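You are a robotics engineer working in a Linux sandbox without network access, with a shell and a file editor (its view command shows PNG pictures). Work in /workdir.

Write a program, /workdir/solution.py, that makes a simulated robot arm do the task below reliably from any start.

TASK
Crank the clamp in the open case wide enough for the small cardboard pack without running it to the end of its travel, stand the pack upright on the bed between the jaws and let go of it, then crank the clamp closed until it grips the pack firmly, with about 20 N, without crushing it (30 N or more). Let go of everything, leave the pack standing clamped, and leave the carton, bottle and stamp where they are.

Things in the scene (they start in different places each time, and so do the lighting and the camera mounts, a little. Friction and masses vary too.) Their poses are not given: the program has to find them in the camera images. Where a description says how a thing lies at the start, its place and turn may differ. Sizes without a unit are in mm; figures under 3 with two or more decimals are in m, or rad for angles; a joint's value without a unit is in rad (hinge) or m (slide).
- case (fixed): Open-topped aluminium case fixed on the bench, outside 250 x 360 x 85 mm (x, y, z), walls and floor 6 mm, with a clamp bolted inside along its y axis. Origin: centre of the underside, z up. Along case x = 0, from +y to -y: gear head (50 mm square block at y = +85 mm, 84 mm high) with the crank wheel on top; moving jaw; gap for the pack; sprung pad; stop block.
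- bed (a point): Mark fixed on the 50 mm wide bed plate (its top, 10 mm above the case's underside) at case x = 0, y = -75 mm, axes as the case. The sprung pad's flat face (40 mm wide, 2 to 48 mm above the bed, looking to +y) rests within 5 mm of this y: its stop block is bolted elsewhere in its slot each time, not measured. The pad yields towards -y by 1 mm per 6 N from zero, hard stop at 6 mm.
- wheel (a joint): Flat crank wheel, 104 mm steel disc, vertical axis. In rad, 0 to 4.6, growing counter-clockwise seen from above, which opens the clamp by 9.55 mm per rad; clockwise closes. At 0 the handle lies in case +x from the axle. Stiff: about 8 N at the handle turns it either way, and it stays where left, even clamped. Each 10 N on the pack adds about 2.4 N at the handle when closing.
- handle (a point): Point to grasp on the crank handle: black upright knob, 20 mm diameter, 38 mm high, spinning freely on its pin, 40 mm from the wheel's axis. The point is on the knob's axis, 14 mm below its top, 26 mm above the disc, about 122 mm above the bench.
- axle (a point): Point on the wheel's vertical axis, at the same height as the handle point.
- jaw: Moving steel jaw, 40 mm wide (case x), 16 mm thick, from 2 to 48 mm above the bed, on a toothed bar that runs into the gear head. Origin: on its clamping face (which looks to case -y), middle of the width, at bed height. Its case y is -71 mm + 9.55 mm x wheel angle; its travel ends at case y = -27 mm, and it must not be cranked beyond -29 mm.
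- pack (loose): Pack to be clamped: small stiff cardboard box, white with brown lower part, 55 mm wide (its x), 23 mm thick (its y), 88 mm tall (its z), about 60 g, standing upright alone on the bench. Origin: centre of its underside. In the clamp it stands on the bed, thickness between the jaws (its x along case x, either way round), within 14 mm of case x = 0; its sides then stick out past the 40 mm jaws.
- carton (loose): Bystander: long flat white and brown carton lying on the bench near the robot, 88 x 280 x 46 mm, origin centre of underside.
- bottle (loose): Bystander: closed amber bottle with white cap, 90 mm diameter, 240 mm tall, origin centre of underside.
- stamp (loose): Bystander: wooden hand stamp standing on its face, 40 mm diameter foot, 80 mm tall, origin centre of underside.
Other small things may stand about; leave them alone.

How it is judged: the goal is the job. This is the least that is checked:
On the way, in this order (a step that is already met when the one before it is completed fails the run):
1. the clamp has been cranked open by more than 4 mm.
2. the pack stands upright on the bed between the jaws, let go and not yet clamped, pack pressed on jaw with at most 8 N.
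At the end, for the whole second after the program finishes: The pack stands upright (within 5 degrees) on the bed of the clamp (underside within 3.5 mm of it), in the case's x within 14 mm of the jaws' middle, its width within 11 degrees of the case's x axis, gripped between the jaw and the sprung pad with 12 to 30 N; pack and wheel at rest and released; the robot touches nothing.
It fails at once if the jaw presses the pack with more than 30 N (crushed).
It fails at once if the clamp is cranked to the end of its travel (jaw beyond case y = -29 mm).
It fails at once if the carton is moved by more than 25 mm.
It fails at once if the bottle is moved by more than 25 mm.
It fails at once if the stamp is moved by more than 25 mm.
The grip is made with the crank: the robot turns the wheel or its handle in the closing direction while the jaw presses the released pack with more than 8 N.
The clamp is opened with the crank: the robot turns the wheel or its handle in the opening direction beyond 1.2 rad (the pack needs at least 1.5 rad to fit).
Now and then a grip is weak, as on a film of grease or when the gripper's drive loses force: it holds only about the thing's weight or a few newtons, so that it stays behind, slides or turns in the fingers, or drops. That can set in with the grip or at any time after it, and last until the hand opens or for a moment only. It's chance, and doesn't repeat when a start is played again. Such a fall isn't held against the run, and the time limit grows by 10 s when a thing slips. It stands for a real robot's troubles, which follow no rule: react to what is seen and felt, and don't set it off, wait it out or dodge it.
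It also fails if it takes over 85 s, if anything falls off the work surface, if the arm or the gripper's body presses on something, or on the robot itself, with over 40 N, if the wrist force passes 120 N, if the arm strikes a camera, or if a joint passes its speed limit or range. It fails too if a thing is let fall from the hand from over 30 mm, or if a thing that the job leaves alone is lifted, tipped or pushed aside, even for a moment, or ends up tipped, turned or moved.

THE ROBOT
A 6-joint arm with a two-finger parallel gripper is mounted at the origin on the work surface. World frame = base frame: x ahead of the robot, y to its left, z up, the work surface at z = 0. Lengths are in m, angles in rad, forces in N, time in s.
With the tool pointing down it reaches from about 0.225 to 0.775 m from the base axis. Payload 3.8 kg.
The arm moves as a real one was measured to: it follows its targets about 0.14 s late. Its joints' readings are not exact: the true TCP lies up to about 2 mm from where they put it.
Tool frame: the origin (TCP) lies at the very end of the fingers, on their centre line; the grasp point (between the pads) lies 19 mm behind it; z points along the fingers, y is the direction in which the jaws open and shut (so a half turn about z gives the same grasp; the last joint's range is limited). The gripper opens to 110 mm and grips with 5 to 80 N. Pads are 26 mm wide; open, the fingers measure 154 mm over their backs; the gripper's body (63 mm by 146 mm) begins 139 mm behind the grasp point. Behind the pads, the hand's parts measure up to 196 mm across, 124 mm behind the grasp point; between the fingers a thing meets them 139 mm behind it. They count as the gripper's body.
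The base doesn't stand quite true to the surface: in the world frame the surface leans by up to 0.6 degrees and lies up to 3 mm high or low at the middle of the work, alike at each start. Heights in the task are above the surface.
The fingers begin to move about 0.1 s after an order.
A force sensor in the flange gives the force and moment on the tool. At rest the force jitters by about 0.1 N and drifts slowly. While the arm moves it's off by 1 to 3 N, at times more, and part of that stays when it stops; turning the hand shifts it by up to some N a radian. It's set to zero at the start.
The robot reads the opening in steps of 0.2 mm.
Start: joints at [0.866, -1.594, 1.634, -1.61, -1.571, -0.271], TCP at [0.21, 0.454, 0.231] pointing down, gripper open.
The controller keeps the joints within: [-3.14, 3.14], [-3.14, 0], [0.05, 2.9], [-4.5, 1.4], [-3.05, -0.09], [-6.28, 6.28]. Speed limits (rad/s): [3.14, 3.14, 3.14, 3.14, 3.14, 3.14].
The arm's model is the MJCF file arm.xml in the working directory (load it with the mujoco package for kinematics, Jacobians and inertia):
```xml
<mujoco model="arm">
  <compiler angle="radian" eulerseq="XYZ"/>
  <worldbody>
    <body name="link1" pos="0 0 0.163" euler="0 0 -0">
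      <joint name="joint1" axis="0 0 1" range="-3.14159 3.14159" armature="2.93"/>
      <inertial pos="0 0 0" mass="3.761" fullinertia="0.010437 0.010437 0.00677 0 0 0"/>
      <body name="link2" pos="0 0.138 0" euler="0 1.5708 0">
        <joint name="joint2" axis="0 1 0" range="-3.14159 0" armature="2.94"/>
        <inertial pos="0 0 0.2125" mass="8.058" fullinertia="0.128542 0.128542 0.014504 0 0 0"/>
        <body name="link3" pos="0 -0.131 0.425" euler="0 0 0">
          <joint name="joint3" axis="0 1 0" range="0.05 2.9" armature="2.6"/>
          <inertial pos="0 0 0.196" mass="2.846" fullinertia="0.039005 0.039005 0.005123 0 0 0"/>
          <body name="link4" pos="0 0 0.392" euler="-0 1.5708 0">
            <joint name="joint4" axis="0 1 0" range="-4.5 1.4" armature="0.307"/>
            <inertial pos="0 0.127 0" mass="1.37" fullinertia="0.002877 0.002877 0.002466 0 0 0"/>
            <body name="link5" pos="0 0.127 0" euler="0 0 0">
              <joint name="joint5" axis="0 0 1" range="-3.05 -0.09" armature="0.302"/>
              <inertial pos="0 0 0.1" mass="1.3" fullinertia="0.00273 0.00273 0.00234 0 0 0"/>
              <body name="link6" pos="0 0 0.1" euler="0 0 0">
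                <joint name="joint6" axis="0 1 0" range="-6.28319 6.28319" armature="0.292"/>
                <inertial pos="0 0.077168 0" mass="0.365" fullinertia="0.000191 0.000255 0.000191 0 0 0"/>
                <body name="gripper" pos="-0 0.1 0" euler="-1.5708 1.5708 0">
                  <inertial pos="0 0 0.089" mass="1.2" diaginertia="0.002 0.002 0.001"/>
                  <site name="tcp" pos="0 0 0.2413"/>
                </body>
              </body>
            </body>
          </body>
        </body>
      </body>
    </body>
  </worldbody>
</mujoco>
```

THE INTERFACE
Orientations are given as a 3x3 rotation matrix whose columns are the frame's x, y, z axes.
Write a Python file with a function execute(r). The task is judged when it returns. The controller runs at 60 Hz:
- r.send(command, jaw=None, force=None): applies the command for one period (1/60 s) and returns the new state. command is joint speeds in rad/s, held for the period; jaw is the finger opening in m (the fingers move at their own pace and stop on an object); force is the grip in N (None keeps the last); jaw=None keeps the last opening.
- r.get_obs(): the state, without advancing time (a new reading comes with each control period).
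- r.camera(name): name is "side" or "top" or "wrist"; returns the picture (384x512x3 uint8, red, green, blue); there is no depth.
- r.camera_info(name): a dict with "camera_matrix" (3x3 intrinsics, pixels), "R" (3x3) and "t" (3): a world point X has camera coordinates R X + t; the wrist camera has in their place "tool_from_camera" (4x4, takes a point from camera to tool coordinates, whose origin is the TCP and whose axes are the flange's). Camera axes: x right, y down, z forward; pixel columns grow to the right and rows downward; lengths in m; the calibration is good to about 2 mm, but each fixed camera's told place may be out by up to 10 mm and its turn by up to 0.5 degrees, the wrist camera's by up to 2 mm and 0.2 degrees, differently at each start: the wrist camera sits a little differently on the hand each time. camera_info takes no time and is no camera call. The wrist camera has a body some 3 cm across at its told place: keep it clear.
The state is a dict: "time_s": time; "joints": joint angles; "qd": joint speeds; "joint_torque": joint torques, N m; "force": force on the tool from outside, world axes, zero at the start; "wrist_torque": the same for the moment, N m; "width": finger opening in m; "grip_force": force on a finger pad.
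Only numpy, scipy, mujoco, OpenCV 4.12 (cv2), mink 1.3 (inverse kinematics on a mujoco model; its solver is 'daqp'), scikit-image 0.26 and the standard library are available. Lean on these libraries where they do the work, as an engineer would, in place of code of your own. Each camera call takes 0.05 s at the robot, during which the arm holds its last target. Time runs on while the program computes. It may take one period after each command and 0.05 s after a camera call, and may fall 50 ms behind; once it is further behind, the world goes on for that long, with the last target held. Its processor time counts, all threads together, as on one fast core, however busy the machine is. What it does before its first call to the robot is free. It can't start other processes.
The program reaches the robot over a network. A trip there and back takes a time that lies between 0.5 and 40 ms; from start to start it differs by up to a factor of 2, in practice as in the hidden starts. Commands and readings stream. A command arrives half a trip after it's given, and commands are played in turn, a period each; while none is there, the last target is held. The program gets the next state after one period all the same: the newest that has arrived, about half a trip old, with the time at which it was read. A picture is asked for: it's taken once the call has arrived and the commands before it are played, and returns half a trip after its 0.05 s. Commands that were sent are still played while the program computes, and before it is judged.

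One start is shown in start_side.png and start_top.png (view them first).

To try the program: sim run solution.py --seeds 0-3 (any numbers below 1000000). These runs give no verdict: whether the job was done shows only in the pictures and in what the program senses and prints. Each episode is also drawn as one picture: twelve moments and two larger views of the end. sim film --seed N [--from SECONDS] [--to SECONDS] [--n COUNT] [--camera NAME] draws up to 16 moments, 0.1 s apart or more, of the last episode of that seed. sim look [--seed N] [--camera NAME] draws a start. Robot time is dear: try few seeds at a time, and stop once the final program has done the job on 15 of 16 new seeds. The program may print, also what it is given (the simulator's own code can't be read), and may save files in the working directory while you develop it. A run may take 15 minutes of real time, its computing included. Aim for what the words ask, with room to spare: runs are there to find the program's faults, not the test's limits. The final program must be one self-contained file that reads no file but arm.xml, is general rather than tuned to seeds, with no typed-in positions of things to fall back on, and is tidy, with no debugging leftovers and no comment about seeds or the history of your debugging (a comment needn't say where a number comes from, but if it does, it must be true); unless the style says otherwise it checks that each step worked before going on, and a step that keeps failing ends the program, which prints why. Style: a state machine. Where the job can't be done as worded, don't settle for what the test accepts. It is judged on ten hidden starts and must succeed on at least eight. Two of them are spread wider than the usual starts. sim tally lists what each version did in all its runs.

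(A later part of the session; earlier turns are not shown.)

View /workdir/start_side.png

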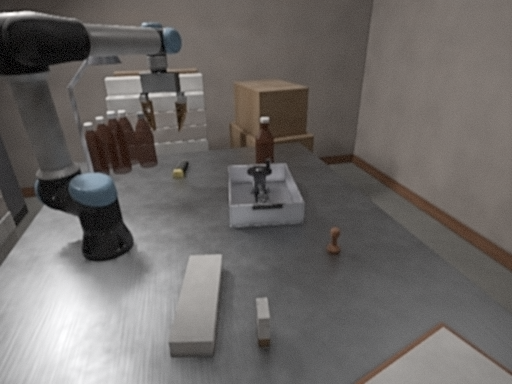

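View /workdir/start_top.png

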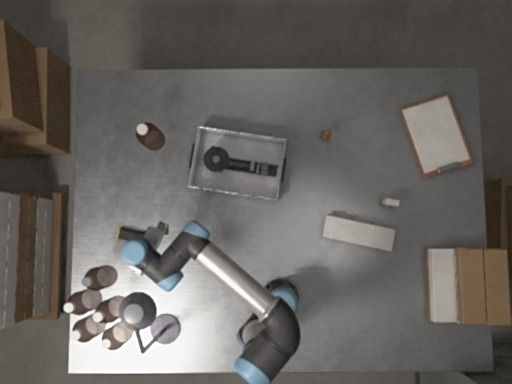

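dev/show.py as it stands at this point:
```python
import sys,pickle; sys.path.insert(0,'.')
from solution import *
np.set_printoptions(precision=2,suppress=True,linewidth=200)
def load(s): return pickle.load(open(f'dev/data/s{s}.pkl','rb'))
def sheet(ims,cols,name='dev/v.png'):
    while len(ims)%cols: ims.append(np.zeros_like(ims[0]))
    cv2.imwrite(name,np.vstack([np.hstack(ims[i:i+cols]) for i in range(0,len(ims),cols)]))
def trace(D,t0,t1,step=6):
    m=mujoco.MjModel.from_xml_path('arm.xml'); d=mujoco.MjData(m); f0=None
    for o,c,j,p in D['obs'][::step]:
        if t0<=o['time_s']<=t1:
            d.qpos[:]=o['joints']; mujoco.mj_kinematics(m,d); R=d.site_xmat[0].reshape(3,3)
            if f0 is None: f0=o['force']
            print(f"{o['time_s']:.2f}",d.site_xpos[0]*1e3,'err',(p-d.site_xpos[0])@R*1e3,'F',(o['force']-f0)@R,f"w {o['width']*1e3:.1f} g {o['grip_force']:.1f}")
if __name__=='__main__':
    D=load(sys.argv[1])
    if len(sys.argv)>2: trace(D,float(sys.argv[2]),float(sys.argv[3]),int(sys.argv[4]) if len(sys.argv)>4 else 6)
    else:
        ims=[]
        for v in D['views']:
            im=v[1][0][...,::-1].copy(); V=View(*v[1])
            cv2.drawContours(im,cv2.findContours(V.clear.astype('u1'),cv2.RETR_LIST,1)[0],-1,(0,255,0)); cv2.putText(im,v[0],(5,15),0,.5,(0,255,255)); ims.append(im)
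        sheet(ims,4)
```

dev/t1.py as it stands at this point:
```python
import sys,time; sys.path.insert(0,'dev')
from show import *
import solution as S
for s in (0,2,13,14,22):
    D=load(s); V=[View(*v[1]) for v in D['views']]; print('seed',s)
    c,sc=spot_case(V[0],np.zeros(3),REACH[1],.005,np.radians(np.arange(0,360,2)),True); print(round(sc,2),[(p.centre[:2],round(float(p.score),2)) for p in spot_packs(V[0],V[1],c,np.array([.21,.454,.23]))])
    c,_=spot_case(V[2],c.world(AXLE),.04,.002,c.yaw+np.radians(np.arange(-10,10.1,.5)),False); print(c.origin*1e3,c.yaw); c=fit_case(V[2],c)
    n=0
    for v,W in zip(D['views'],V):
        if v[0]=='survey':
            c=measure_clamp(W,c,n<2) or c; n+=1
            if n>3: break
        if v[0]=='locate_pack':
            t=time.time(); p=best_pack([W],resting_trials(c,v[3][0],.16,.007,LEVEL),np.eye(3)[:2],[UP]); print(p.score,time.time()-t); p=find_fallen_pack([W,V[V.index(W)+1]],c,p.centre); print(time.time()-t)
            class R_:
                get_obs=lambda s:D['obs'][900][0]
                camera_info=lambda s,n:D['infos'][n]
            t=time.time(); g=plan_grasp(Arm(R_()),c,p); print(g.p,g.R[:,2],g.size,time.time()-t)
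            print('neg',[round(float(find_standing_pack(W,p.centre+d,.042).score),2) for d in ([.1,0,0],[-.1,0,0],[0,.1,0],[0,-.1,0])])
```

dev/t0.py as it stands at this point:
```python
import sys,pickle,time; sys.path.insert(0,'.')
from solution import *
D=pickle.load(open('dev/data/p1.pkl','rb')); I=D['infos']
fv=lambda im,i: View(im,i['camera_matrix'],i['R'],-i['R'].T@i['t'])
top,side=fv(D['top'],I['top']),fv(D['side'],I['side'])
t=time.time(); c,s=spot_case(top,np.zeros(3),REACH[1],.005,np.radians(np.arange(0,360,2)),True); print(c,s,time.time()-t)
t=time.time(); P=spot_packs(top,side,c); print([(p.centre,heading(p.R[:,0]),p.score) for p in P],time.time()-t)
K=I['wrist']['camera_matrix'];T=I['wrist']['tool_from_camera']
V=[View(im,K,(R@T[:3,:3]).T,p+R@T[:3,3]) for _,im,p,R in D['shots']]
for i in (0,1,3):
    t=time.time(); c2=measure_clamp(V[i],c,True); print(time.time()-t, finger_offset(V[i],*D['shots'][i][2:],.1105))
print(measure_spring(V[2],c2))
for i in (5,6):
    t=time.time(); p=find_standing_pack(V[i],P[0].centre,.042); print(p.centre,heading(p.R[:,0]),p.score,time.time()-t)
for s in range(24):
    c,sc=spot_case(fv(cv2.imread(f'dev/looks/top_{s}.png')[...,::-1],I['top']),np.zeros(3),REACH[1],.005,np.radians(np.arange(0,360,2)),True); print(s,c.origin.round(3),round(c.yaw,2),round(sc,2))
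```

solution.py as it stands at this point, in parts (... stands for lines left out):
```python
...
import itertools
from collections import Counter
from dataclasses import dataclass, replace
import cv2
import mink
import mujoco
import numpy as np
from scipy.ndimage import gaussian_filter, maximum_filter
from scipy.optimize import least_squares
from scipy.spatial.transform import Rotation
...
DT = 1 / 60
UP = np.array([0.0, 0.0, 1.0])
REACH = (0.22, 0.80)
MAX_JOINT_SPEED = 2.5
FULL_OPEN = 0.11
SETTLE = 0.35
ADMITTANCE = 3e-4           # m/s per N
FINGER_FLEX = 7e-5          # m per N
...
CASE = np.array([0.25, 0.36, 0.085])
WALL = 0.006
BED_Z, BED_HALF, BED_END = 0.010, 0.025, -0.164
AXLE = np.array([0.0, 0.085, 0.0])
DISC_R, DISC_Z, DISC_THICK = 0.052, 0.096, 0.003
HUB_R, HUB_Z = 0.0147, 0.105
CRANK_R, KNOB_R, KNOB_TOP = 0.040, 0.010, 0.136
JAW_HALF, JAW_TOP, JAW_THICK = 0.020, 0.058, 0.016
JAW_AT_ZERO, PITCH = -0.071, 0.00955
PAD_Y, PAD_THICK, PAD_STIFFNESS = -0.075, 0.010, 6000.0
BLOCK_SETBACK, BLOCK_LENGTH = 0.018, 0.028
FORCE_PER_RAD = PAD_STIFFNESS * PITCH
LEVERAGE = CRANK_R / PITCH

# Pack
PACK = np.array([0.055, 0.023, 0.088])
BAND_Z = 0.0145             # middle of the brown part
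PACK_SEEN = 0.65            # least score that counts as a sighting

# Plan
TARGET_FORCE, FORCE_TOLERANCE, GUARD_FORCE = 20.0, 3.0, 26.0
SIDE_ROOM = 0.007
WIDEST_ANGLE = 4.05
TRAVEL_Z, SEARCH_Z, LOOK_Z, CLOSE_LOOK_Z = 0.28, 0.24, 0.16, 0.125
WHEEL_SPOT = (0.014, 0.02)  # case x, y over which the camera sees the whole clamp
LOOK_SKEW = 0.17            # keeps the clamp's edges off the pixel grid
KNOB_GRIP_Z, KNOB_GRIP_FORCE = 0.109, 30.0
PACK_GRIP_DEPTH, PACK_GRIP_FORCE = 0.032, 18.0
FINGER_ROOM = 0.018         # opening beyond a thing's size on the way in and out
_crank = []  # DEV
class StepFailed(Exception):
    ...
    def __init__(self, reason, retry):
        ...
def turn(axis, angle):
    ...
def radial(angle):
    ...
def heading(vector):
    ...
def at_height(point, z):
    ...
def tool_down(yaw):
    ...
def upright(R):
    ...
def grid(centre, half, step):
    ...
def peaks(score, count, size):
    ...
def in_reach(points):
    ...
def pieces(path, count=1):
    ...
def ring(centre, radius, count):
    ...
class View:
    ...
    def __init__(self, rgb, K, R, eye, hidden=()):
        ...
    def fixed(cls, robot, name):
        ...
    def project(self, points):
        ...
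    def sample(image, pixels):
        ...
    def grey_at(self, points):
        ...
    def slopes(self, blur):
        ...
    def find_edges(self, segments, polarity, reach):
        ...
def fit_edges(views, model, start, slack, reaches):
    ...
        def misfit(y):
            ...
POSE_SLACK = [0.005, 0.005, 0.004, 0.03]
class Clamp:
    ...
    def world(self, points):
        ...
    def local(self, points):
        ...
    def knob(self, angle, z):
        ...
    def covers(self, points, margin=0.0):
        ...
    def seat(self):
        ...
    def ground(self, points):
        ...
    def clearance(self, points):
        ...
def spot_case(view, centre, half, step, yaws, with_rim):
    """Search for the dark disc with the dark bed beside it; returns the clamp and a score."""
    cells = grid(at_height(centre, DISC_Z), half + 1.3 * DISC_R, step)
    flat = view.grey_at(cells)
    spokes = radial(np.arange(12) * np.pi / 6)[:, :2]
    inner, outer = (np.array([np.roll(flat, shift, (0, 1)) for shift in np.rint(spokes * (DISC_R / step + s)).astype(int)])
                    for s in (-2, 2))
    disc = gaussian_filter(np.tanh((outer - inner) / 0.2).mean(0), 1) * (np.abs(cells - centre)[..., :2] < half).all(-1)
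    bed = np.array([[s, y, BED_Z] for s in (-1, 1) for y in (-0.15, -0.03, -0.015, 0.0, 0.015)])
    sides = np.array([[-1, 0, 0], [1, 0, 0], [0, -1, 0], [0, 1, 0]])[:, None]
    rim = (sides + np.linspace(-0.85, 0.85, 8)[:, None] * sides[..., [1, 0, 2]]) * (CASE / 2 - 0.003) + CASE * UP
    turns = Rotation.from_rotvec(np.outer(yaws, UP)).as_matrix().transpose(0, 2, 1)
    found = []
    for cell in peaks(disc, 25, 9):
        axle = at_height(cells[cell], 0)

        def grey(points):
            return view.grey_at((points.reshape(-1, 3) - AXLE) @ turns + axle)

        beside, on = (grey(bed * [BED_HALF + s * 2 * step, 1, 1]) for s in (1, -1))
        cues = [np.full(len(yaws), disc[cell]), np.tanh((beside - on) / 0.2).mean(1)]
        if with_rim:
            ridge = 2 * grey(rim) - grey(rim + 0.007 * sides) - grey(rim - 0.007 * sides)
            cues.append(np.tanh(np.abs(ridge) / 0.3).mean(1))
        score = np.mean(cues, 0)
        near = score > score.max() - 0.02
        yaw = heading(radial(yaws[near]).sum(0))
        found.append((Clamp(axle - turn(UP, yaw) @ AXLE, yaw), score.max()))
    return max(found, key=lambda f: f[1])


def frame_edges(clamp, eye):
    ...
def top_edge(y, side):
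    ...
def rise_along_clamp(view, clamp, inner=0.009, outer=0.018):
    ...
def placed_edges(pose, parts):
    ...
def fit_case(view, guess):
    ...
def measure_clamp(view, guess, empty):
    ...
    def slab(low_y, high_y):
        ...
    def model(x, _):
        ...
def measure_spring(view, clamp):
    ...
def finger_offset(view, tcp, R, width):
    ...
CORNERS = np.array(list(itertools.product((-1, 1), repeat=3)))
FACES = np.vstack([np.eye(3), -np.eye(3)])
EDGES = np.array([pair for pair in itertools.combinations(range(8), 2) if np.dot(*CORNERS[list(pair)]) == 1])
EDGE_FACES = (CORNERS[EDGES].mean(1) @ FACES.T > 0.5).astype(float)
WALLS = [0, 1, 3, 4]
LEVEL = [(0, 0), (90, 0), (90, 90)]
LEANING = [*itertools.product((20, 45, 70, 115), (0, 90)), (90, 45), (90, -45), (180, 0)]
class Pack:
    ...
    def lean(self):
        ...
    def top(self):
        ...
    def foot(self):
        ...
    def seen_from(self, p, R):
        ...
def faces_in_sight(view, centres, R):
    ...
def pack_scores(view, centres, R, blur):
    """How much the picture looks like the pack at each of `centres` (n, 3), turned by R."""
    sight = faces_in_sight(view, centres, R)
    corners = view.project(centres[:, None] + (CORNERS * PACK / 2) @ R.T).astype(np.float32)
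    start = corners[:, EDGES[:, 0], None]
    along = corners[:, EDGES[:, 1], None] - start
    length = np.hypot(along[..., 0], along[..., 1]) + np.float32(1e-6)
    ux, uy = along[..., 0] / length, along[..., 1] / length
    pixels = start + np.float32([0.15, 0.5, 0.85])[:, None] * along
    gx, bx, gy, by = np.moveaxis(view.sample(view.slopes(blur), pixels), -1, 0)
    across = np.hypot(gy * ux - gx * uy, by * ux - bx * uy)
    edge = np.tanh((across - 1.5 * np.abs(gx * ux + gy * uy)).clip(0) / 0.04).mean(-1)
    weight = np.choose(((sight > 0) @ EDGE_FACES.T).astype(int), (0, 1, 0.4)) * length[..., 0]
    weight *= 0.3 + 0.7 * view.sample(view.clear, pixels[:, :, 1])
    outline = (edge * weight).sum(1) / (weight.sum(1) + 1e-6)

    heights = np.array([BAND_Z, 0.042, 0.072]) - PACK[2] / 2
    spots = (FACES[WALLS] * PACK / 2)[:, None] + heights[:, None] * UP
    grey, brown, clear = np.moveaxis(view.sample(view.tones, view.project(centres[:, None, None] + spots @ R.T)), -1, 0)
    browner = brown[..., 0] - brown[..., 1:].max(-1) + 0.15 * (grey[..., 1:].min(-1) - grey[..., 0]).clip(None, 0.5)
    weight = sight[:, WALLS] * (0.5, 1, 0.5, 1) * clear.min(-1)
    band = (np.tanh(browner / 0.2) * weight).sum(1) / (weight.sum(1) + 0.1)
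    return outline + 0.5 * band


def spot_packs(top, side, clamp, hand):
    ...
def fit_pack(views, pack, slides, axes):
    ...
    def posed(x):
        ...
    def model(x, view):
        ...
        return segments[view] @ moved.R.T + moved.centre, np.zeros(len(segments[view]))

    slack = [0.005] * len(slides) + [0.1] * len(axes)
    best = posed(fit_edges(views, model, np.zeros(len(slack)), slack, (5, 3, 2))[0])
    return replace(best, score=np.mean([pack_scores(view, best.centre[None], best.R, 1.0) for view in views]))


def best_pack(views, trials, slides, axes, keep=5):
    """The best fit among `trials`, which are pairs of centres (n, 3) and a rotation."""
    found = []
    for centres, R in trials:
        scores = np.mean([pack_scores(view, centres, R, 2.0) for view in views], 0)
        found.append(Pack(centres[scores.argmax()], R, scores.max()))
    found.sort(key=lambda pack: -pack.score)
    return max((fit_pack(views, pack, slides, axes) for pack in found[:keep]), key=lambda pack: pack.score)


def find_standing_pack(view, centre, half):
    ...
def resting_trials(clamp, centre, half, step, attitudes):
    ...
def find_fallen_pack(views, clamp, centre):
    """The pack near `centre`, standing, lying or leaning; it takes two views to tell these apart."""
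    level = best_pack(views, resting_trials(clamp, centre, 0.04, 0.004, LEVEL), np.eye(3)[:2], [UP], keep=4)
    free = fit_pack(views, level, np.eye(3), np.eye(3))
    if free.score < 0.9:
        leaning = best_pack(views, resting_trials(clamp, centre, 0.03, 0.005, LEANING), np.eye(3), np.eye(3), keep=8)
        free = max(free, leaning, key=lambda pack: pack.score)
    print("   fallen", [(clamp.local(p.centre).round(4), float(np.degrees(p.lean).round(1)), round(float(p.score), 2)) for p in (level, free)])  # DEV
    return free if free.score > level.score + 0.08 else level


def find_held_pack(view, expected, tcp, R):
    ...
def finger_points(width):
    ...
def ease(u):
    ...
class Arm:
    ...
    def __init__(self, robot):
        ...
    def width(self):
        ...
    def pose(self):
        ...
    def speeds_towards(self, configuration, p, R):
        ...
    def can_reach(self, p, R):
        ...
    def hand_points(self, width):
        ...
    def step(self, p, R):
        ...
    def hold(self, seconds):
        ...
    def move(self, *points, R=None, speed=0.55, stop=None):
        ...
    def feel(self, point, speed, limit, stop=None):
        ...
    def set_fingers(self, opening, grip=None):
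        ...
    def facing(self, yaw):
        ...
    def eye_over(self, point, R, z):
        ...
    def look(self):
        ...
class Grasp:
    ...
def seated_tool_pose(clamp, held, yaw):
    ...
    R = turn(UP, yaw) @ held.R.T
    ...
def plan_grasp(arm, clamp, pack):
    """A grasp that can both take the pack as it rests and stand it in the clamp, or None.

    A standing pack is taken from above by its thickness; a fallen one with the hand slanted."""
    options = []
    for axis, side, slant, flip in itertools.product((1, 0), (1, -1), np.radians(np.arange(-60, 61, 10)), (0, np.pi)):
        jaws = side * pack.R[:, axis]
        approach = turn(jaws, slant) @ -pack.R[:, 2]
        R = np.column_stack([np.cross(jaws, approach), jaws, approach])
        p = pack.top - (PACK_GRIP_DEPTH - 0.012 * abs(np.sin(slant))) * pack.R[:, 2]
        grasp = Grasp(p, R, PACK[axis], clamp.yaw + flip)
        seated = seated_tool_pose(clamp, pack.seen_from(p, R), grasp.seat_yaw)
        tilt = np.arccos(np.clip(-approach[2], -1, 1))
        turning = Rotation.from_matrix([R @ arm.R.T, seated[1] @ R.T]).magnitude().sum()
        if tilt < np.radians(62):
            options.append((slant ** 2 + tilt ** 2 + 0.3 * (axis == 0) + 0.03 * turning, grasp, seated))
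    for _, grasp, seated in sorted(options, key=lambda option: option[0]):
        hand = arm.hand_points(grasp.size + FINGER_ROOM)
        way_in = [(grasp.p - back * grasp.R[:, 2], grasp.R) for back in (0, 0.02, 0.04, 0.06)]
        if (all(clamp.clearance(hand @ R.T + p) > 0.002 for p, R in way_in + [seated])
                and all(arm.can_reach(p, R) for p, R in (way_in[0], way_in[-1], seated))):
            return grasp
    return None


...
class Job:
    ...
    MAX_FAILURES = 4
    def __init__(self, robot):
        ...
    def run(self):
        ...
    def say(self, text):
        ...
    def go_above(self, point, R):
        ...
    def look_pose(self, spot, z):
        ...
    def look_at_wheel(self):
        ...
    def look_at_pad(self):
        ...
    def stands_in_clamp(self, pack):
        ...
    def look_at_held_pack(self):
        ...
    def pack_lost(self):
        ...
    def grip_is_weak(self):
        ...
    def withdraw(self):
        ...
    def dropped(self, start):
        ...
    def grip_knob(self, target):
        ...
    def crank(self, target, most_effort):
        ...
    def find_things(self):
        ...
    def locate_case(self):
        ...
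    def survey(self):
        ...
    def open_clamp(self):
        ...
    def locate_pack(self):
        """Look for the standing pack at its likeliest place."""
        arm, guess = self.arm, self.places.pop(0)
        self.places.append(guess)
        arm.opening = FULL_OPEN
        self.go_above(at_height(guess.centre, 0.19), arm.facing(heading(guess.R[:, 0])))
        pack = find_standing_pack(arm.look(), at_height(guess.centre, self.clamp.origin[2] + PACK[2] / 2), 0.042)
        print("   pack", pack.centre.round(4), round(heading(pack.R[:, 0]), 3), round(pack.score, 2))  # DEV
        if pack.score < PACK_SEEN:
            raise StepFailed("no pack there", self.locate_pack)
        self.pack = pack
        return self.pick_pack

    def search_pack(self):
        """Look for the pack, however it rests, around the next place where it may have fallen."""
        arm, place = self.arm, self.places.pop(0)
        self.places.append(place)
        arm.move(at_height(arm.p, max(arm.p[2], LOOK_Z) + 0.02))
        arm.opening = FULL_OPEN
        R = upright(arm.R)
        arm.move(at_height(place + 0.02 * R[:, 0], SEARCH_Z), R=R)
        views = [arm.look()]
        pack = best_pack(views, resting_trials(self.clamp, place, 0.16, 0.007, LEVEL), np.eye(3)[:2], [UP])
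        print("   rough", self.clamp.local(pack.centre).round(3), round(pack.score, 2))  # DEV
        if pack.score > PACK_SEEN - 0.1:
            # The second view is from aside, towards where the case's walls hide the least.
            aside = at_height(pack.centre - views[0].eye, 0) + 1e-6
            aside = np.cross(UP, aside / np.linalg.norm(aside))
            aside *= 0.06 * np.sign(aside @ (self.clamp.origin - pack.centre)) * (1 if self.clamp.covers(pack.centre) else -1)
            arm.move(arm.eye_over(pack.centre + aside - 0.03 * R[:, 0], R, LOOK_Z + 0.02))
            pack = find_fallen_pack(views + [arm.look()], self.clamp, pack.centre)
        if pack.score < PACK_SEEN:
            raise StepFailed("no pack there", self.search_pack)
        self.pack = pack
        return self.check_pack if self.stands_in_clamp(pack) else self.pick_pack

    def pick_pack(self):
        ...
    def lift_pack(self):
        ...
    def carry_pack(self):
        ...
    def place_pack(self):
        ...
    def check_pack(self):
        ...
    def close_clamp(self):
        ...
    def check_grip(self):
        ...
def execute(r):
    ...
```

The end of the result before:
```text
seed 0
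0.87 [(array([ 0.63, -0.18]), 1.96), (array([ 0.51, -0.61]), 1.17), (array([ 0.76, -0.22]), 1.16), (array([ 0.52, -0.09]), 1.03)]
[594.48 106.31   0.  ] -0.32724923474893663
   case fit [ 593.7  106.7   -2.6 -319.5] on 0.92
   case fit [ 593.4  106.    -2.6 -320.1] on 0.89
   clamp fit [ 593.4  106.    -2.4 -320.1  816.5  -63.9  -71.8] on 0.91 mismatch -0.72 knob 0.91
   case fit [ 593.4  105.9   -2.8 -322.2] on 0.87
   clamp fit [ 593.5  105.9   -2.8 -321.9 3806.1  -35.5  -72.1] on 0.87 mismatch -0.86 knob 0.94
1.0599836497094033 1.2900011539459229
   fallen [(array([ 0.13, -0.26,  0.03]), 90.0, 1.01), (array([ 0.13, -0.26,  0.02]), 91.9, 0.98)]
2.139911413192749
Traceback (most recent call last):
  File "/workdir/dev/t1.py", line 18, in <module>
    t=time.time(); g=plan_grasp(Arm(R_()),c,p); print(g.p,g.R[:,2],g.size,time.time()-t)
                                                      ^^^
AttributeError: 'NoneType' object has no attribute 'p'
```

```bash
cd /workdir; python - <<'E'
exec(open('dev/ed.py').read())
sub("    level = best_pack(views, resting_trials(clamp, centre, 0.04, 0.004, LEVEL), np.eye(3)[:2], [UP], keep=4)\n",
'''    level = max((best_pack(views, resting_trials(clamp, centre, 0.04, 0.004, [attitude]), np.eye(3)[:2], [UP], keep=2)
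                 for attitude in LEVEL), key=lambda pack: pack.score)
''')
save()
E
sed -i 's/print(g.p,g.R\[:,2\],g.size,time.time()-t)/print(g and (g.p,g.R[:,2],g.size),time.time()-t)/' dev/t1.py; OMP_NUM_THREADS=1 python dev/t1.py
cat > dev/t2.py <<'E'
import sys,time; sys.path.insert(0,'dev')
from show import *
D=load(22); c=Clamp(**[v for v in D['views'] if v[0]=='pick_pack'][0][2])
class R_:
    get_obs=lambda s:D['obs'][900][0]
    camera_info=lambda s,n:D['infos'][n]
arm=Arm(R_()); rng=np.random.default_rng(0)
for name,gen in (('bench',lambda:[rng.uniform(-.12,.12),rng.uniform(-.4,-.2),0]),('case',lambda:[rng.uniform(-.12,.12),rng.uniform(-.17,0),.006])):
  for tip,roll in LEVEL:
    n=ok=0; T=0; bad=[]
    while n<30:
        R=turn(UP,rng.uniform(0,6.3))@turn([0,1,0],np.radians(tip))@turn(UP,np.radians(roll)); l=np.array(gen()); p=Pack(c.world(l+UP*(np.abs(R[2])@PACK/2)),R)
        pts=np.array(list(itertools.product(*[np.linspace(-.5,.5,7)]*3)))*PACK@R.T+p.centre+.006*UP
        if c.clearance(pts)<.002: continue
        n+=1; t=time.time(); g=plan_grasp(arm,c,p); T=max(T,time.time()-t); ok+=g is not None
        if g is None: bad.append((l[:2].round(2).tolist(),int(np.degrees(heading(R[:,2])-c.yaw))))
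    print(name,tip,roll,ok,n,round(T,2),bad[:8])
E
OMP_NUM_THREADS=1 python dev/t2.py
```

```text
seed 0
0.87 [(array([ 0.63, -0.18]), 1.96), (array([ 0.51, -0.61]), 1.17), (array([ 0.76, -0.22]), 1.16), (array([ 0.52, -0.09]), 1.03)]
[594.48 106.31   0.  ] -0.32724923474893663
   case fit [ 593.7  106.7   -2.6 -319.5] on 0.92
   case fit [ 593.4  106.    -2.6 -320.1] on 0.89
   clamp fit [ 593.4  106.    -2.4 -320.1  816.5  -63.9  -71.8] on 0.91 mismatch -0.72 knob 0.91
   case fit [ 593.4  105.9   -2.8 -322.2] on 0.87
   clamp fit [ 593.5  105.9   -2.8 -321.9 3806.1  -35.5  -72.1] on 0.87 mismatch -0.86 knob 0.94
1.0599836497094033 1.4968838691711426
   fallen [(array([ 0.13, -0.26,  0.03]), 90.0, 1.01), (array([ 0.13, -0.26,  0.02]), 91.9, 0.98)]
2.2336747646331787
None 0.054697513580322266
neg [0.49, 0.27, 0.42, 0.44]
   case fit [ 593.6  106.    -2.7 -320.5] on 0.85
   clamp fit [ 593.6  106.    -2.8 -320.2 3809.   -35.9  -72.1] on 0.91 mismatch -1.25 knob 0.93
seed 2
0.83 [(array([ 0.47, -0.31]), 1.93), (array([ 0.76, -0.25]), 1.15), (array([0.1 , 0.77]), 1.1), (array([ 0.18, -0.5 ]), 1.02)]
[438.44 -15.21   0.  ] -0.2661627109291353
   case fit [ 440.    -8.2   -2.5 -271. ] on 0.81
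   case fit [ 440.    -8.2   -2.6 -270.6] on 0.81
   clamp fit [ 440.    -8.2   -2.3 -270.4  689.6  -65.1  -73.5] on 0.83 mismatch -0.73 knob 0.79
   case fit [ 440.    -8.    -2.5 -269.9] on 0.82
   clamp fit [ 440.    -7.9   -2.8 -270.3 3684.4  -36.6  -73.7] on 0.85 mismatch -0.77 knob 0.74
0.9416125688697612 1.1204774379730225
   fallen [(array([ 0.09, -0.29,  0.04]), 0.0, 0.87), (array([ 0.09, -0.29,  0.05]), 4.8, 0.8)]
3.2498252391815186
(array([ 0.45, -0.31,  0.05]), array([ 0.,  0., -1.]), np.float64(0.023)) 0.04729461669921875
neg [0.33, 0.72, 0.55, 0.47]
   case fit [ 440.    -7.7   -2.7 -270.3] on 0.82
   clamp fit [ 440.    -7.7   -2.6 -270.3 3683.9  -36.2  -73.7] on 0.82 mismatch -0.41 knob 0.78
   case fit [ 439.9   -7.9   -2.6 -271.2] on 0.85
   clamp fit [ 440.    -7.8   -2.8 -271.5 2300.7  -49.6  -73.7] on 0.84 mismatch -0.56 knob 0.76
seed 13
0.72 [(array([ 0.55, -0.24]), 1.79), (array([ 0.27, -0.34]), 1.23), (array([0.54, 0.32]), 1.04), (array([ 0.26, -0.17]), 1.03)]
[505.6  129.68   0.  ] -0.14398966328953247
   case fit [ 505.6  130.    -1.  -149.8] on 0.76
   case fit [ 505.6  130.    -1.1 -150.2] on 0.77
   clamp fit [ 505.6  130.1   -1.  -150.8  361.8  -68.3  -71.5] on 0.84 mismatch -0.71 knob 0.86
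   case fit [ 505.6  130.3   -1.6 -150.2] on 0.82
   clamp fit [ 505.6  130.3   -1.8 -150.4 3897.8  -34.5  -71.5] on 0.86 mismatch -0.76 knob 0.82
0.8911442747840972 1.2775380611419678
   fallen [(array([ 0.08, -0.37,  0.04]), 0.0, 0.89), (array([ 0.08, -0.37,  0.04]), 1.1, 0.77)]
3.205111265182495
(array([ 0.53, -0.24,  0.05]), array([ 0.,  0., -1.]), np.float64(0.023)) 0.04811429977416992
neg [0.16, 0.27, 0.33, 0.51]
   case fit [ 505.6  130.5   -1.7 -150.3] on 0.84
   clamp fit [ 505.6  130.5   -1.7 -150.2 3896.4  -34.6  -71.5] on 0.78 mismatch -0.78 knob 0.80
seed 14
0.84 [(array([ 0.61, -0.22]), 1.64), (array([ 0.23, -0.29]), 1.38), (array([ 0.26, -0.42]), 1.3), (array([ 0.74, -0.22]), 1.19)]
[630.16 173.79   0.  ] 0.26616271092913524
   case fit [630.9 171.2  -2.9 268.7] on 0.89
   case fit [631.  170.7  -3.1 269.2] on 0.90
   clamp fit [631.  170.7  -3.  268.9 710.7 -64.9 -75.1] on 0.86 mismatch -0.70 knob 0.76
   case fit [630.6 170.5  -2.8 267.1] on 0.87
   clamp fit [ 630.6  170.6   -3.1  266.5 3546.7  -37.9  -75.2] on 0.88 mismatch -0.74 knob 0.72
0.6183889766658669 1.0565121173858643
   fallen [(array([-0.02, -0.42,  0.03]), 90.0, 0.6), (array([ 0.  , -0.44,  0.03]), 106.6, 0.61)]
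3.5495223999023438
(array([ 0.7 , -0.23,  0.02]), array([ 0.64,  0.01, -0.77]), np.float64(0.023)) 0.12604427337646484
neg [0.37, 0.93, 0.21, 0.26]
   case fit [630.7 170.8  -3.1 268.7] on 0.87
   clamp fit [ 630.7  170.8   -3.2  268.4 3542.8  -38.3  -75.2] on 0.89 mismatch -1.11 knob 0.71
   case fit [630.7 170.7  -3.  267.8] on 0.92
   clamp fit [ 630.6  170.7   -3.   267.6 1716.6  -55.8  -75.2] on 0.90 mismatch -1.15 knob 0.87
seed 22
0.8 [(array([ 0.62, -0.3 ]), 1.57), (array([ 0.2 , -0.38]), 1.08), (array([0.58, 0.55]), 1.08), (array([0.1 , 0.76]), 1.01)]
[557.53  74.48   0.  ] 0.12653637076958887
   case fit [556.7  75.7  -3.4 126.1] on 0.97
   case fit [556.7  75.1  -3.2 126.5] on 0.90
   clamp fit [556.7  75.1  -3.2 126.3 597.2 -66.1 -71. ] on 0.91 mismatch -0.78 knob 0.86
   case fit [556.8  74.9  -3.4 124.3] on 0.89
   clamp fit [ 556.9   74.9   -3.4  124.4 3977.3  -33.9  -71.2] on 0.89 mismatch -0.87 knob 0.80
1.0948000081445173 1.1222813129425049
   fallen [(array([ 0.02, -0.36,  0.04]), 0.0, 1.06), (array([ 0.02, -0.36,  0.04]), 2.5, 0.93)]
1.8593204021453857
(array([ 0.62, -0.28,  0.05]), array([ 0.,  0., -1.]), np.float64(0.023)) 0.05011725425720215
neg [0.11, 0.27, 0.37, 0.29]
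   case fit [557.   75.   -3.3 126. ] on 0.89
   clamp fit [ 557.    75.1   -3.4  125.8 3974.1  -33.9  -71.2] on 0.87 mismatch -0.90 knob 0.77
bench 0 0 30 30 0.08 []
bench 90 0 20 30 0.22 [([0.1, -0.35], -77), ([0.06, -0.28], 7), ([0.05, -0.4], 3), ([0.08, -0.39], 16), ([0.11, -0.24], 169), ([0.0, -0.33], -49), ([0.07, -0.27], -49), ([0.1, -0.25], -21)]
bench 90 90 22 30 0.14 [([0.1, -0.37], -90), ([-0.1, -0.23], 19), ([0.11, -0.24], 58), ([0.08, -0.28], 166), ([0.07, -0.3], -8), ([-0.02, -0.29], 123), ([0.02, -0.39], -43), ([0.09, -0.29], 61)]
case 0 0 30 30 0.07 []
case 90 0 2 30 0.12 [([0.06, -0.07], 94), ([-0.06, -0.06], 103), ([0.09, -0.12], 88), ([-0.07, -0.12], 121), ([0.05, -0.05], -4), ([-0.08, -0.05], -96), ([-0.06, -0.05], 59), ([-0.01, -0.13], -177)]
case 90 90 0 30 0.06 [([0.08, -0.14], -176), ([0.06, -0.04], 114), ([0.07, -0.12], 97), ([-0.07, -0.03], 89), ([0.07, -0.1], -119), ([-0.06, -0.02], -71), ([-0.07, -0.01], -111), ([-0.09, -0.03], -1)]
```

```bash
cd /workdir; cat >> dev/show.py <<'E'
E
cat > dev/draw.py <<'E'
from show import *
def draw(im,V,p,col):
    c=V.project(p.centre+(CORNERS*PACK/2)@p.R.T); seen=faces_in_sight(V,p.centre,p.R)>0
    for e in EDGES[EDGE_FACES@seen>0]: cv2.line(im,*[tuple(((c[i]*2+.5)*16).astype(int)) for i in e],col,1,cv2.LINE_AA,4)
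def big(v): return cv2.resize(v[1][0][...,::-1],None,fx=2,fy=2,interpolation=cv2.INTER_CUBIC)
E
python - <<'E'
import sys; sys.path.insert(0,'dev')
from draw import *
ims=[]
for s,d in ((14,[-.1,0,0]),(2,[-.1,0,0]),(13,[0,-.1,0]),(0,[.1,0,0])):
    D=load(s); v=[v for v in D['views'] if v[0]=='locate_pack'][0]; V=View(*v[1]); im=big(v); c=Clamp(**v[2])
    p=find_standing_pack(V,at_height(v[3][0],.041),.042); draw(im,V,p,(0,255,0))
    q=best_pack([V],resting_trials(c,v[3][0],.16,.007,LEVEL),np.eye(3)[:2],[UP]); draw(im,V,q,(255,0,0))
    n=find_standing_pack(V,at_height(q.centre,.041)+d,.042); draw(im,V,n,(0,0,255)); print(p.score,n.score,q.score)
    ims.append(im[:600])
sheet(ims,2)
E
```

View /workdir/dev/v.png

```text
1.0007624959520371 1.0010973940056993 0.590815267839933
0.9585983344961623 0.6889847607757069 0.9691878957972603
0.7483735609526216 0.5204125195580694 0.8939716882332251
0.94700506648439 0.5034509114315029 1.045588433775141
```

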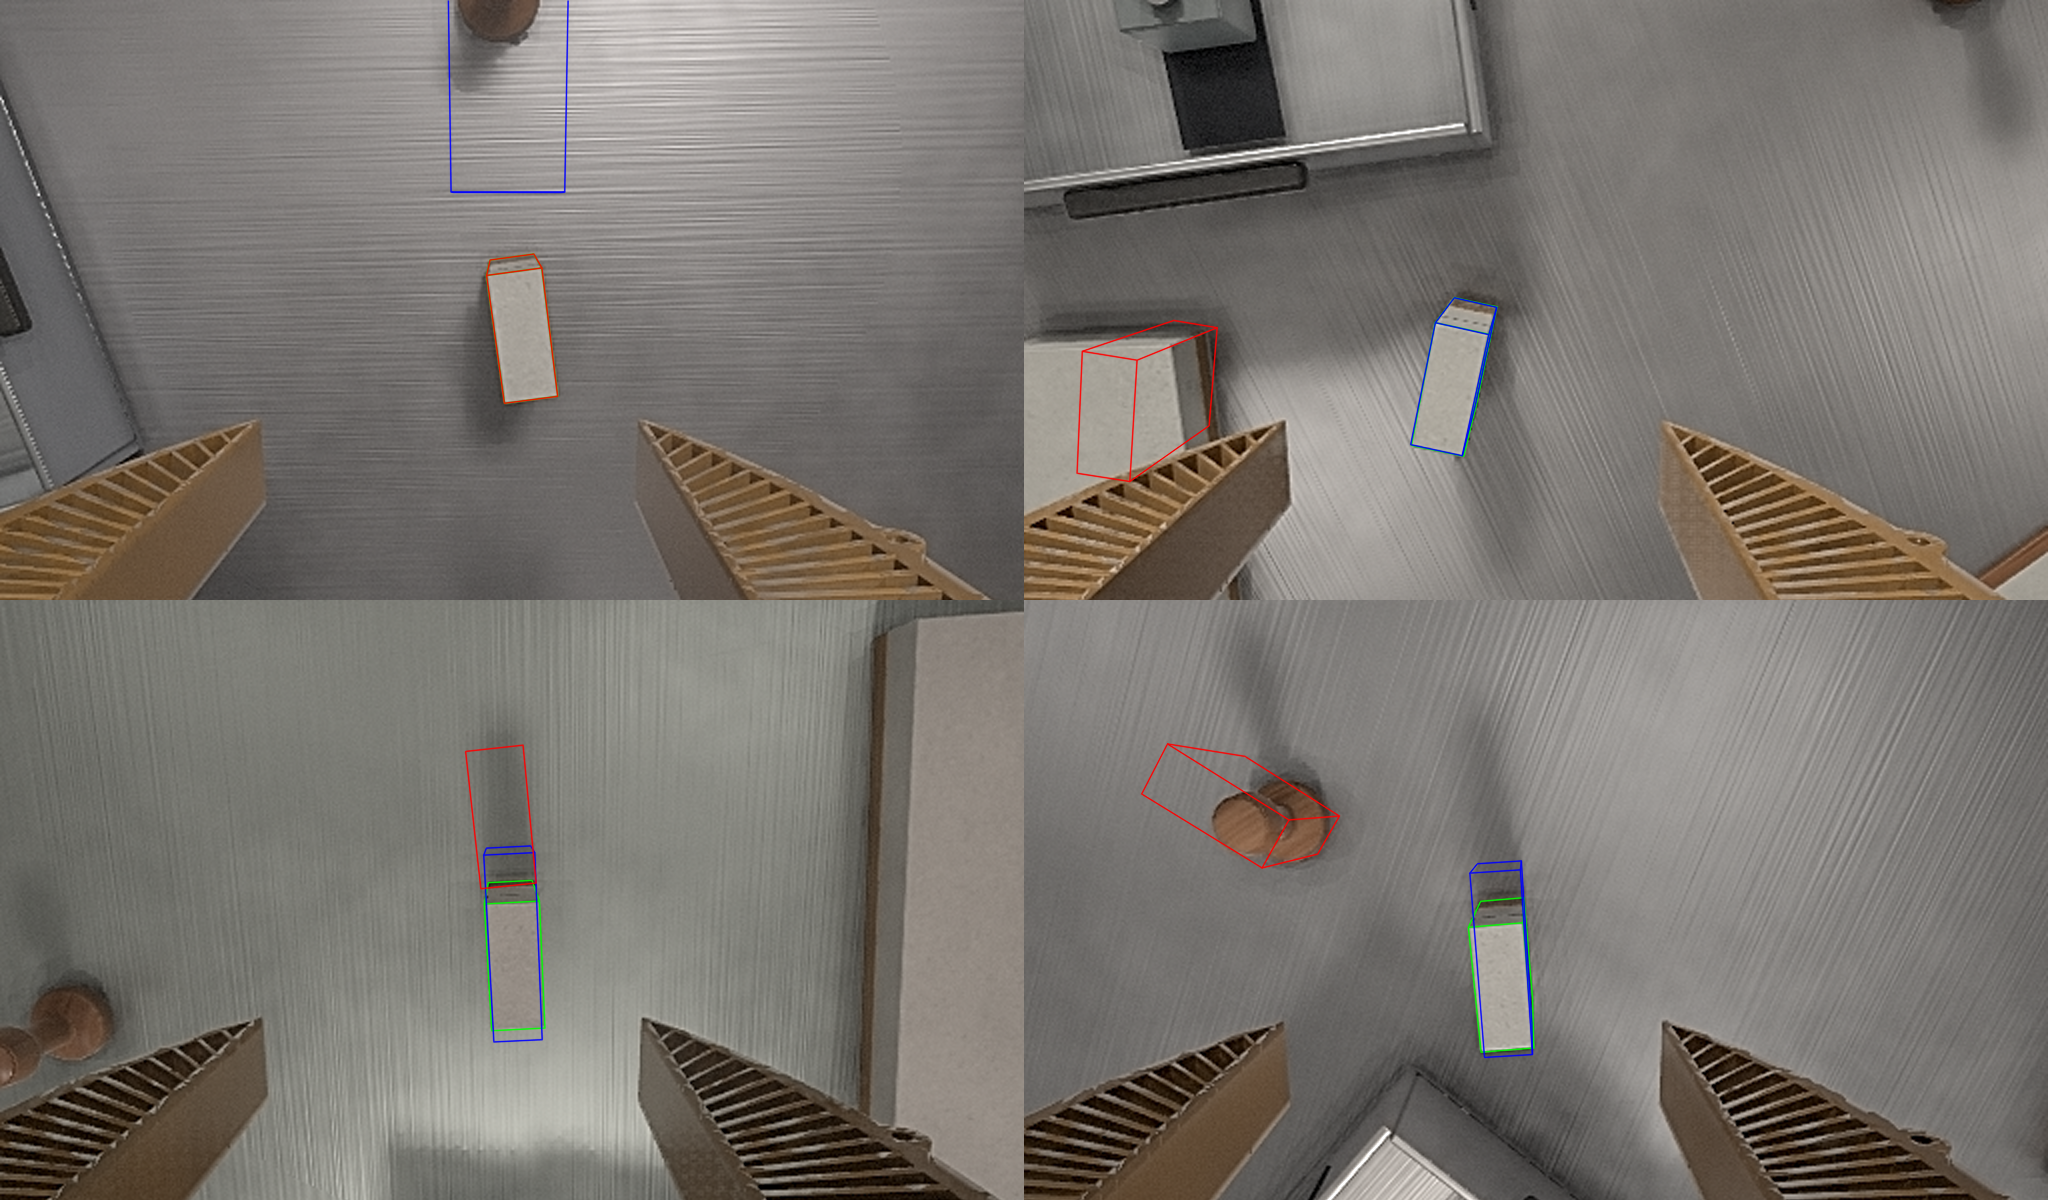

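```bash
cd /workdir; python - <<'E'
exec(open('dev/ed.py').read())
sub("    outline = (edge * weight).sum(1) / (weight.sum(1) + 1e-6)\n","    outline = ((np.sqrt(edge) * weight).sum(1) / (weight.sum(1) + 1e-6)) ** 2    # a missing edge costs dearly\n")
sub("def best_pack(views, trials, slides, axes, keep=5):","def best_pack(views, trials, slides, axes, keep=5, blur=2.0):")
sub("centres, R, 2.0) for view","centres, R, blur) for view")
sub("place, 0.16, 0.007, LEVEL), np.eye(3)[:2], [UP])","place, 0.15, 0.006, LEVEL), np.eye(3)[:2], [UP], 8, 3.0)")
rep("    inner, outer = (np.array([np.roll","    bed = np.array([[s, y",'''
    def darker_inside(inner, outer):
        inside, outside = (np.array([np.roll(flat, shift, (0, 1)) for shift in np.rint(spokes * radius / step).astype(int)])
                           for radius in (inner, outer))
        return np.tanh((outside - inside) / 0.2).mean(0)

    disc = 0.65 * darker_inside(DISC_R - 2 * step, DISC_R + 2 * step) - 0.35 * darker_inside(HUB_R - 2 * step, HUB_R + 2 * step)
    disc = gaussian_filter(disc, 1) * (np.abs(cells - centre)[..., :2] < half).all(-1)
''')
rep("        self.go_above(at_height(guess.centre, 0.19)","        if pack.score < PACK_SEEN:\n            raise StepFailed(\"no pack there\", self.locate_pack)",'''        R = arm.facing(heading(guess.R[:, 0]))
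        self.go_above(at_height(guess.centre - 0.03 * R[:, 1], 0.19), R)
        views = [arm.look()]
        pack = find_standing_pack(views[0], at_height(guess.centre, self.clamp.origin[2] + PACK[2] / 2), 0.042)
        print("   pack", pack.centre.round(4), round(heading(pack.R[:, 0]), 3), round(pack.score, 2))  # DEV
        if pack.score > PACK_SEEN - 0.15:
            arm.move(pack.top + 0.03 * UP, R=arm.facing(heading(pack.R[:, 0])))
            pack = find_standing_pack(arm.look(), pack.centre, 0.012)
            print("   pack", pack.centre.round(4), round(heading(pack.R[:, 0]), 3), round(pack.score, 2))  # DEV
''')
sub('''        views = [arm.look()]
        pack = find_standing_pack(views[0], at''','''        pack = find_standing_pack(arm.look(), at''')
sub("np.arange(-60, 61, 10)), (0, np.pi)","np.arange(-70, 71, 10)), (0, np.pi)")
sub("PACK_SEEN = 0.65","PACK_SEEN = 0.70")
save()
E
sed -i 's/resting_trials(c,v\[3\]\[0\],.16,.007,LEVEL),np.eye(3)\[:2\],\[UP\])/resting_trials(c,v[3][0],.15,.006,LEVEL),np.eye(3)[:2],[UP],8,3.)/' dev/t1.py; OMP_NUM_THREADS=1 python dev/t1.py | grep -v "fit \["; python dev/t0.py 2>&1 | tail -1; python - <<'E'
import sys; sys.path.insert(0,'dev')
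from show import *
I=load(0)['infos']['top']
print([round(float(spot_case(View(cv2.imread(f'dev/looks/top_{s}.png')[...,::-1],I['camera_matrix'],I['R'],-I['R'].T@I['t']),np.zeros(3),REACH[1],.005,np.radians(np.arange(0,360,2)),True)[1]),2) for s in range(24)])
E
OMP_NUM_THREADS=1 python dev/t2.py
```

```text
seed 0
0.87 [(array([ 0.63, -0.18]), 1.78), (array([ 0.76, -0.22]), 1.05), (array([ 0.51, -0.61]), 0.99), (array([0.58, 0.52]), 0.78)]
[595.18 108.08   0.  ] -0.31852258848896503
0.906947383342176 1.6210551261901855
   fallen [(array([ 0.12, -0.26,  0.03]), 90.0, 1.04), (array([ 0.13, -0.26,  0.02]), 92.5, 0.94)]
2.414118528366089
None 0.2185356616973877
neg [0.44, 0.15, 0.41, 0.35]
seed 2
0.84 [(array([ 0.47, -0.31]), 1.88), (array([ 0.76, -0.22]), 0.97), (array([0.1 , 0.77]), 0.91), (array([ 0.53, -0.6 ]), 0.84)]
[440.44  -5.21   0.  ] -0.2661627109291353
0.907219626862732 1.6345086097717285
   fallen [(array([ 0.09, -0.29,  0.04]), 0.0, 0.83), (array([ 0.09, -0.29,  0.05]), 4.8, 0.74)]
4.43079400062561
(array([ 0.45, -0.31,  0.05]), array([ 0.,  0., -1.]), np.float64(0.023)) 0.07819890975952148
neg [0.15, 0.56, 0.43, 0.38]
seed 13
0.74 [(array([ 0.55, -0.24]), 1.74), (array([ 0.27, -0.35]), 0.91), (array([ 0.78, -0.19]), 0.9), (array([ 0.39, -0.05]), 0.9)]
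[505.6  131.68   0.  ] -0.1439896632895325
0.7350454962244256 1.315481185913086
   fallen [(array([ 0.08, -0.37,  0.04]), 0.0, 0.87), (array([ 0.08, -0.37,  0.04]), 1.1, 0.75)]
3.246128797531128
(array([ 0.53, -0.24,  0.05]), array([ 0.,  0., -1.]), np.float64(0.023)) 0.07352757453918457
neg [0.07, 0.1, 0.28, 0.45]
seed 14
0.86 [(array([ 0.61, -0.22]), 1.44), (array([ 0.23, -0.29]), 1.1), (array([ 0.26, -0.43]), 1.04), (array([0.1 , 0.74]), 1.03)]
[630.16 171.79   0.  ] 0.26616271092913524
0.9971803469086274 1.212841272354126
   fallen [(array([-0.11, -0.4 ,  0.04]), 0.0, 0.99), (array([-0.11, -0.4 ,  0.04]), 0.9, 1.05)]
1.8923513889312744
(array([ 0.63, -0.24,  0.05]), array([ 0.,  0., -1.]), np.float64(0.023)) 0.050199031829833984
neg [0.24, 0.22, 0.15, 0.21]
seed 22
0.82 [(array([ 0.62, -0.3 ]), 1.45), (array([0.58, 0.55]), 0.91), (array([ 0.75, -0.16]), 0.81), (array([ 0.2 , -0.39]), 0.8)]
[556.53  76.48   0.  ] 0.1265363707695889
1.0888472049205988 1.2091760635375977
   fallen [(array([ 0.02, -0.36,  0.04]), 0.0, 1.04), (array([ 0.02, -0.36,  0.04]), 3.2, 0.85)]
3.0792179107666016
(array([ 0.62, -0.28,  0.05]), array([ 0.,  0., -1.]), np.float64(0.023)) 0.051235198974609375
neg [0.08, 0.15, 0.27, 0.21]
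TypeError: spot_packs() missing 1 required positional argument: 'hand'
[0.87, 0.74, 0.82, 0.81, 0.8, 0.8, 0.78, 0.85, 0.83, 0.79, 0.8, 0.81, 0.87, 0.73, 0.85, 0.79, 0.79, 0.79, 0.79, 0.8, 0.82, 0.77, 0.78, 0.86]
bench 0 0 30 30 0.06 []
bench 90 0 20 30 0.28 [([0.1, -0.35], -77), ([0.06, -0.28], 7), ([0.05, -0.4], 3), ([0.08, -0.39], 16), ([0.11, -0.24], 169), ([0.0, -0.33], -49), ([0.07, -0.27], -49), ([0.1, -0.25], -21)]
bench 90 90 28 30 0.15 [([-0.1, -0.23], 19), ([0.11, -0.24], 58)]
case 0 0 30 30 0.07 []
case 90 0 2 30 0.12 [([0.06, -0.07], 94), ([-0.06, -0.06], 103), ([0.09, -0.12], 88), ([-0.07, -0.12], 121), ([0.05, -0.05], -4), ([-0.08, -0.05], -96), ([-0.06, -0.05], 59), ([-0.01, -0.13], -177)]
case 90 90 0 30 0.05 [([0.08, -0.14], -176), ([0.06, -0.04], 114), ([0.07, -0.12], 97), ([-0.07, -0.03], 89), ([0.07, -0.1], -119), ([-0.06, -0.02], -71), ([-0.07, -0.01], -111), ([-0.09, -0.03], -1)]
```

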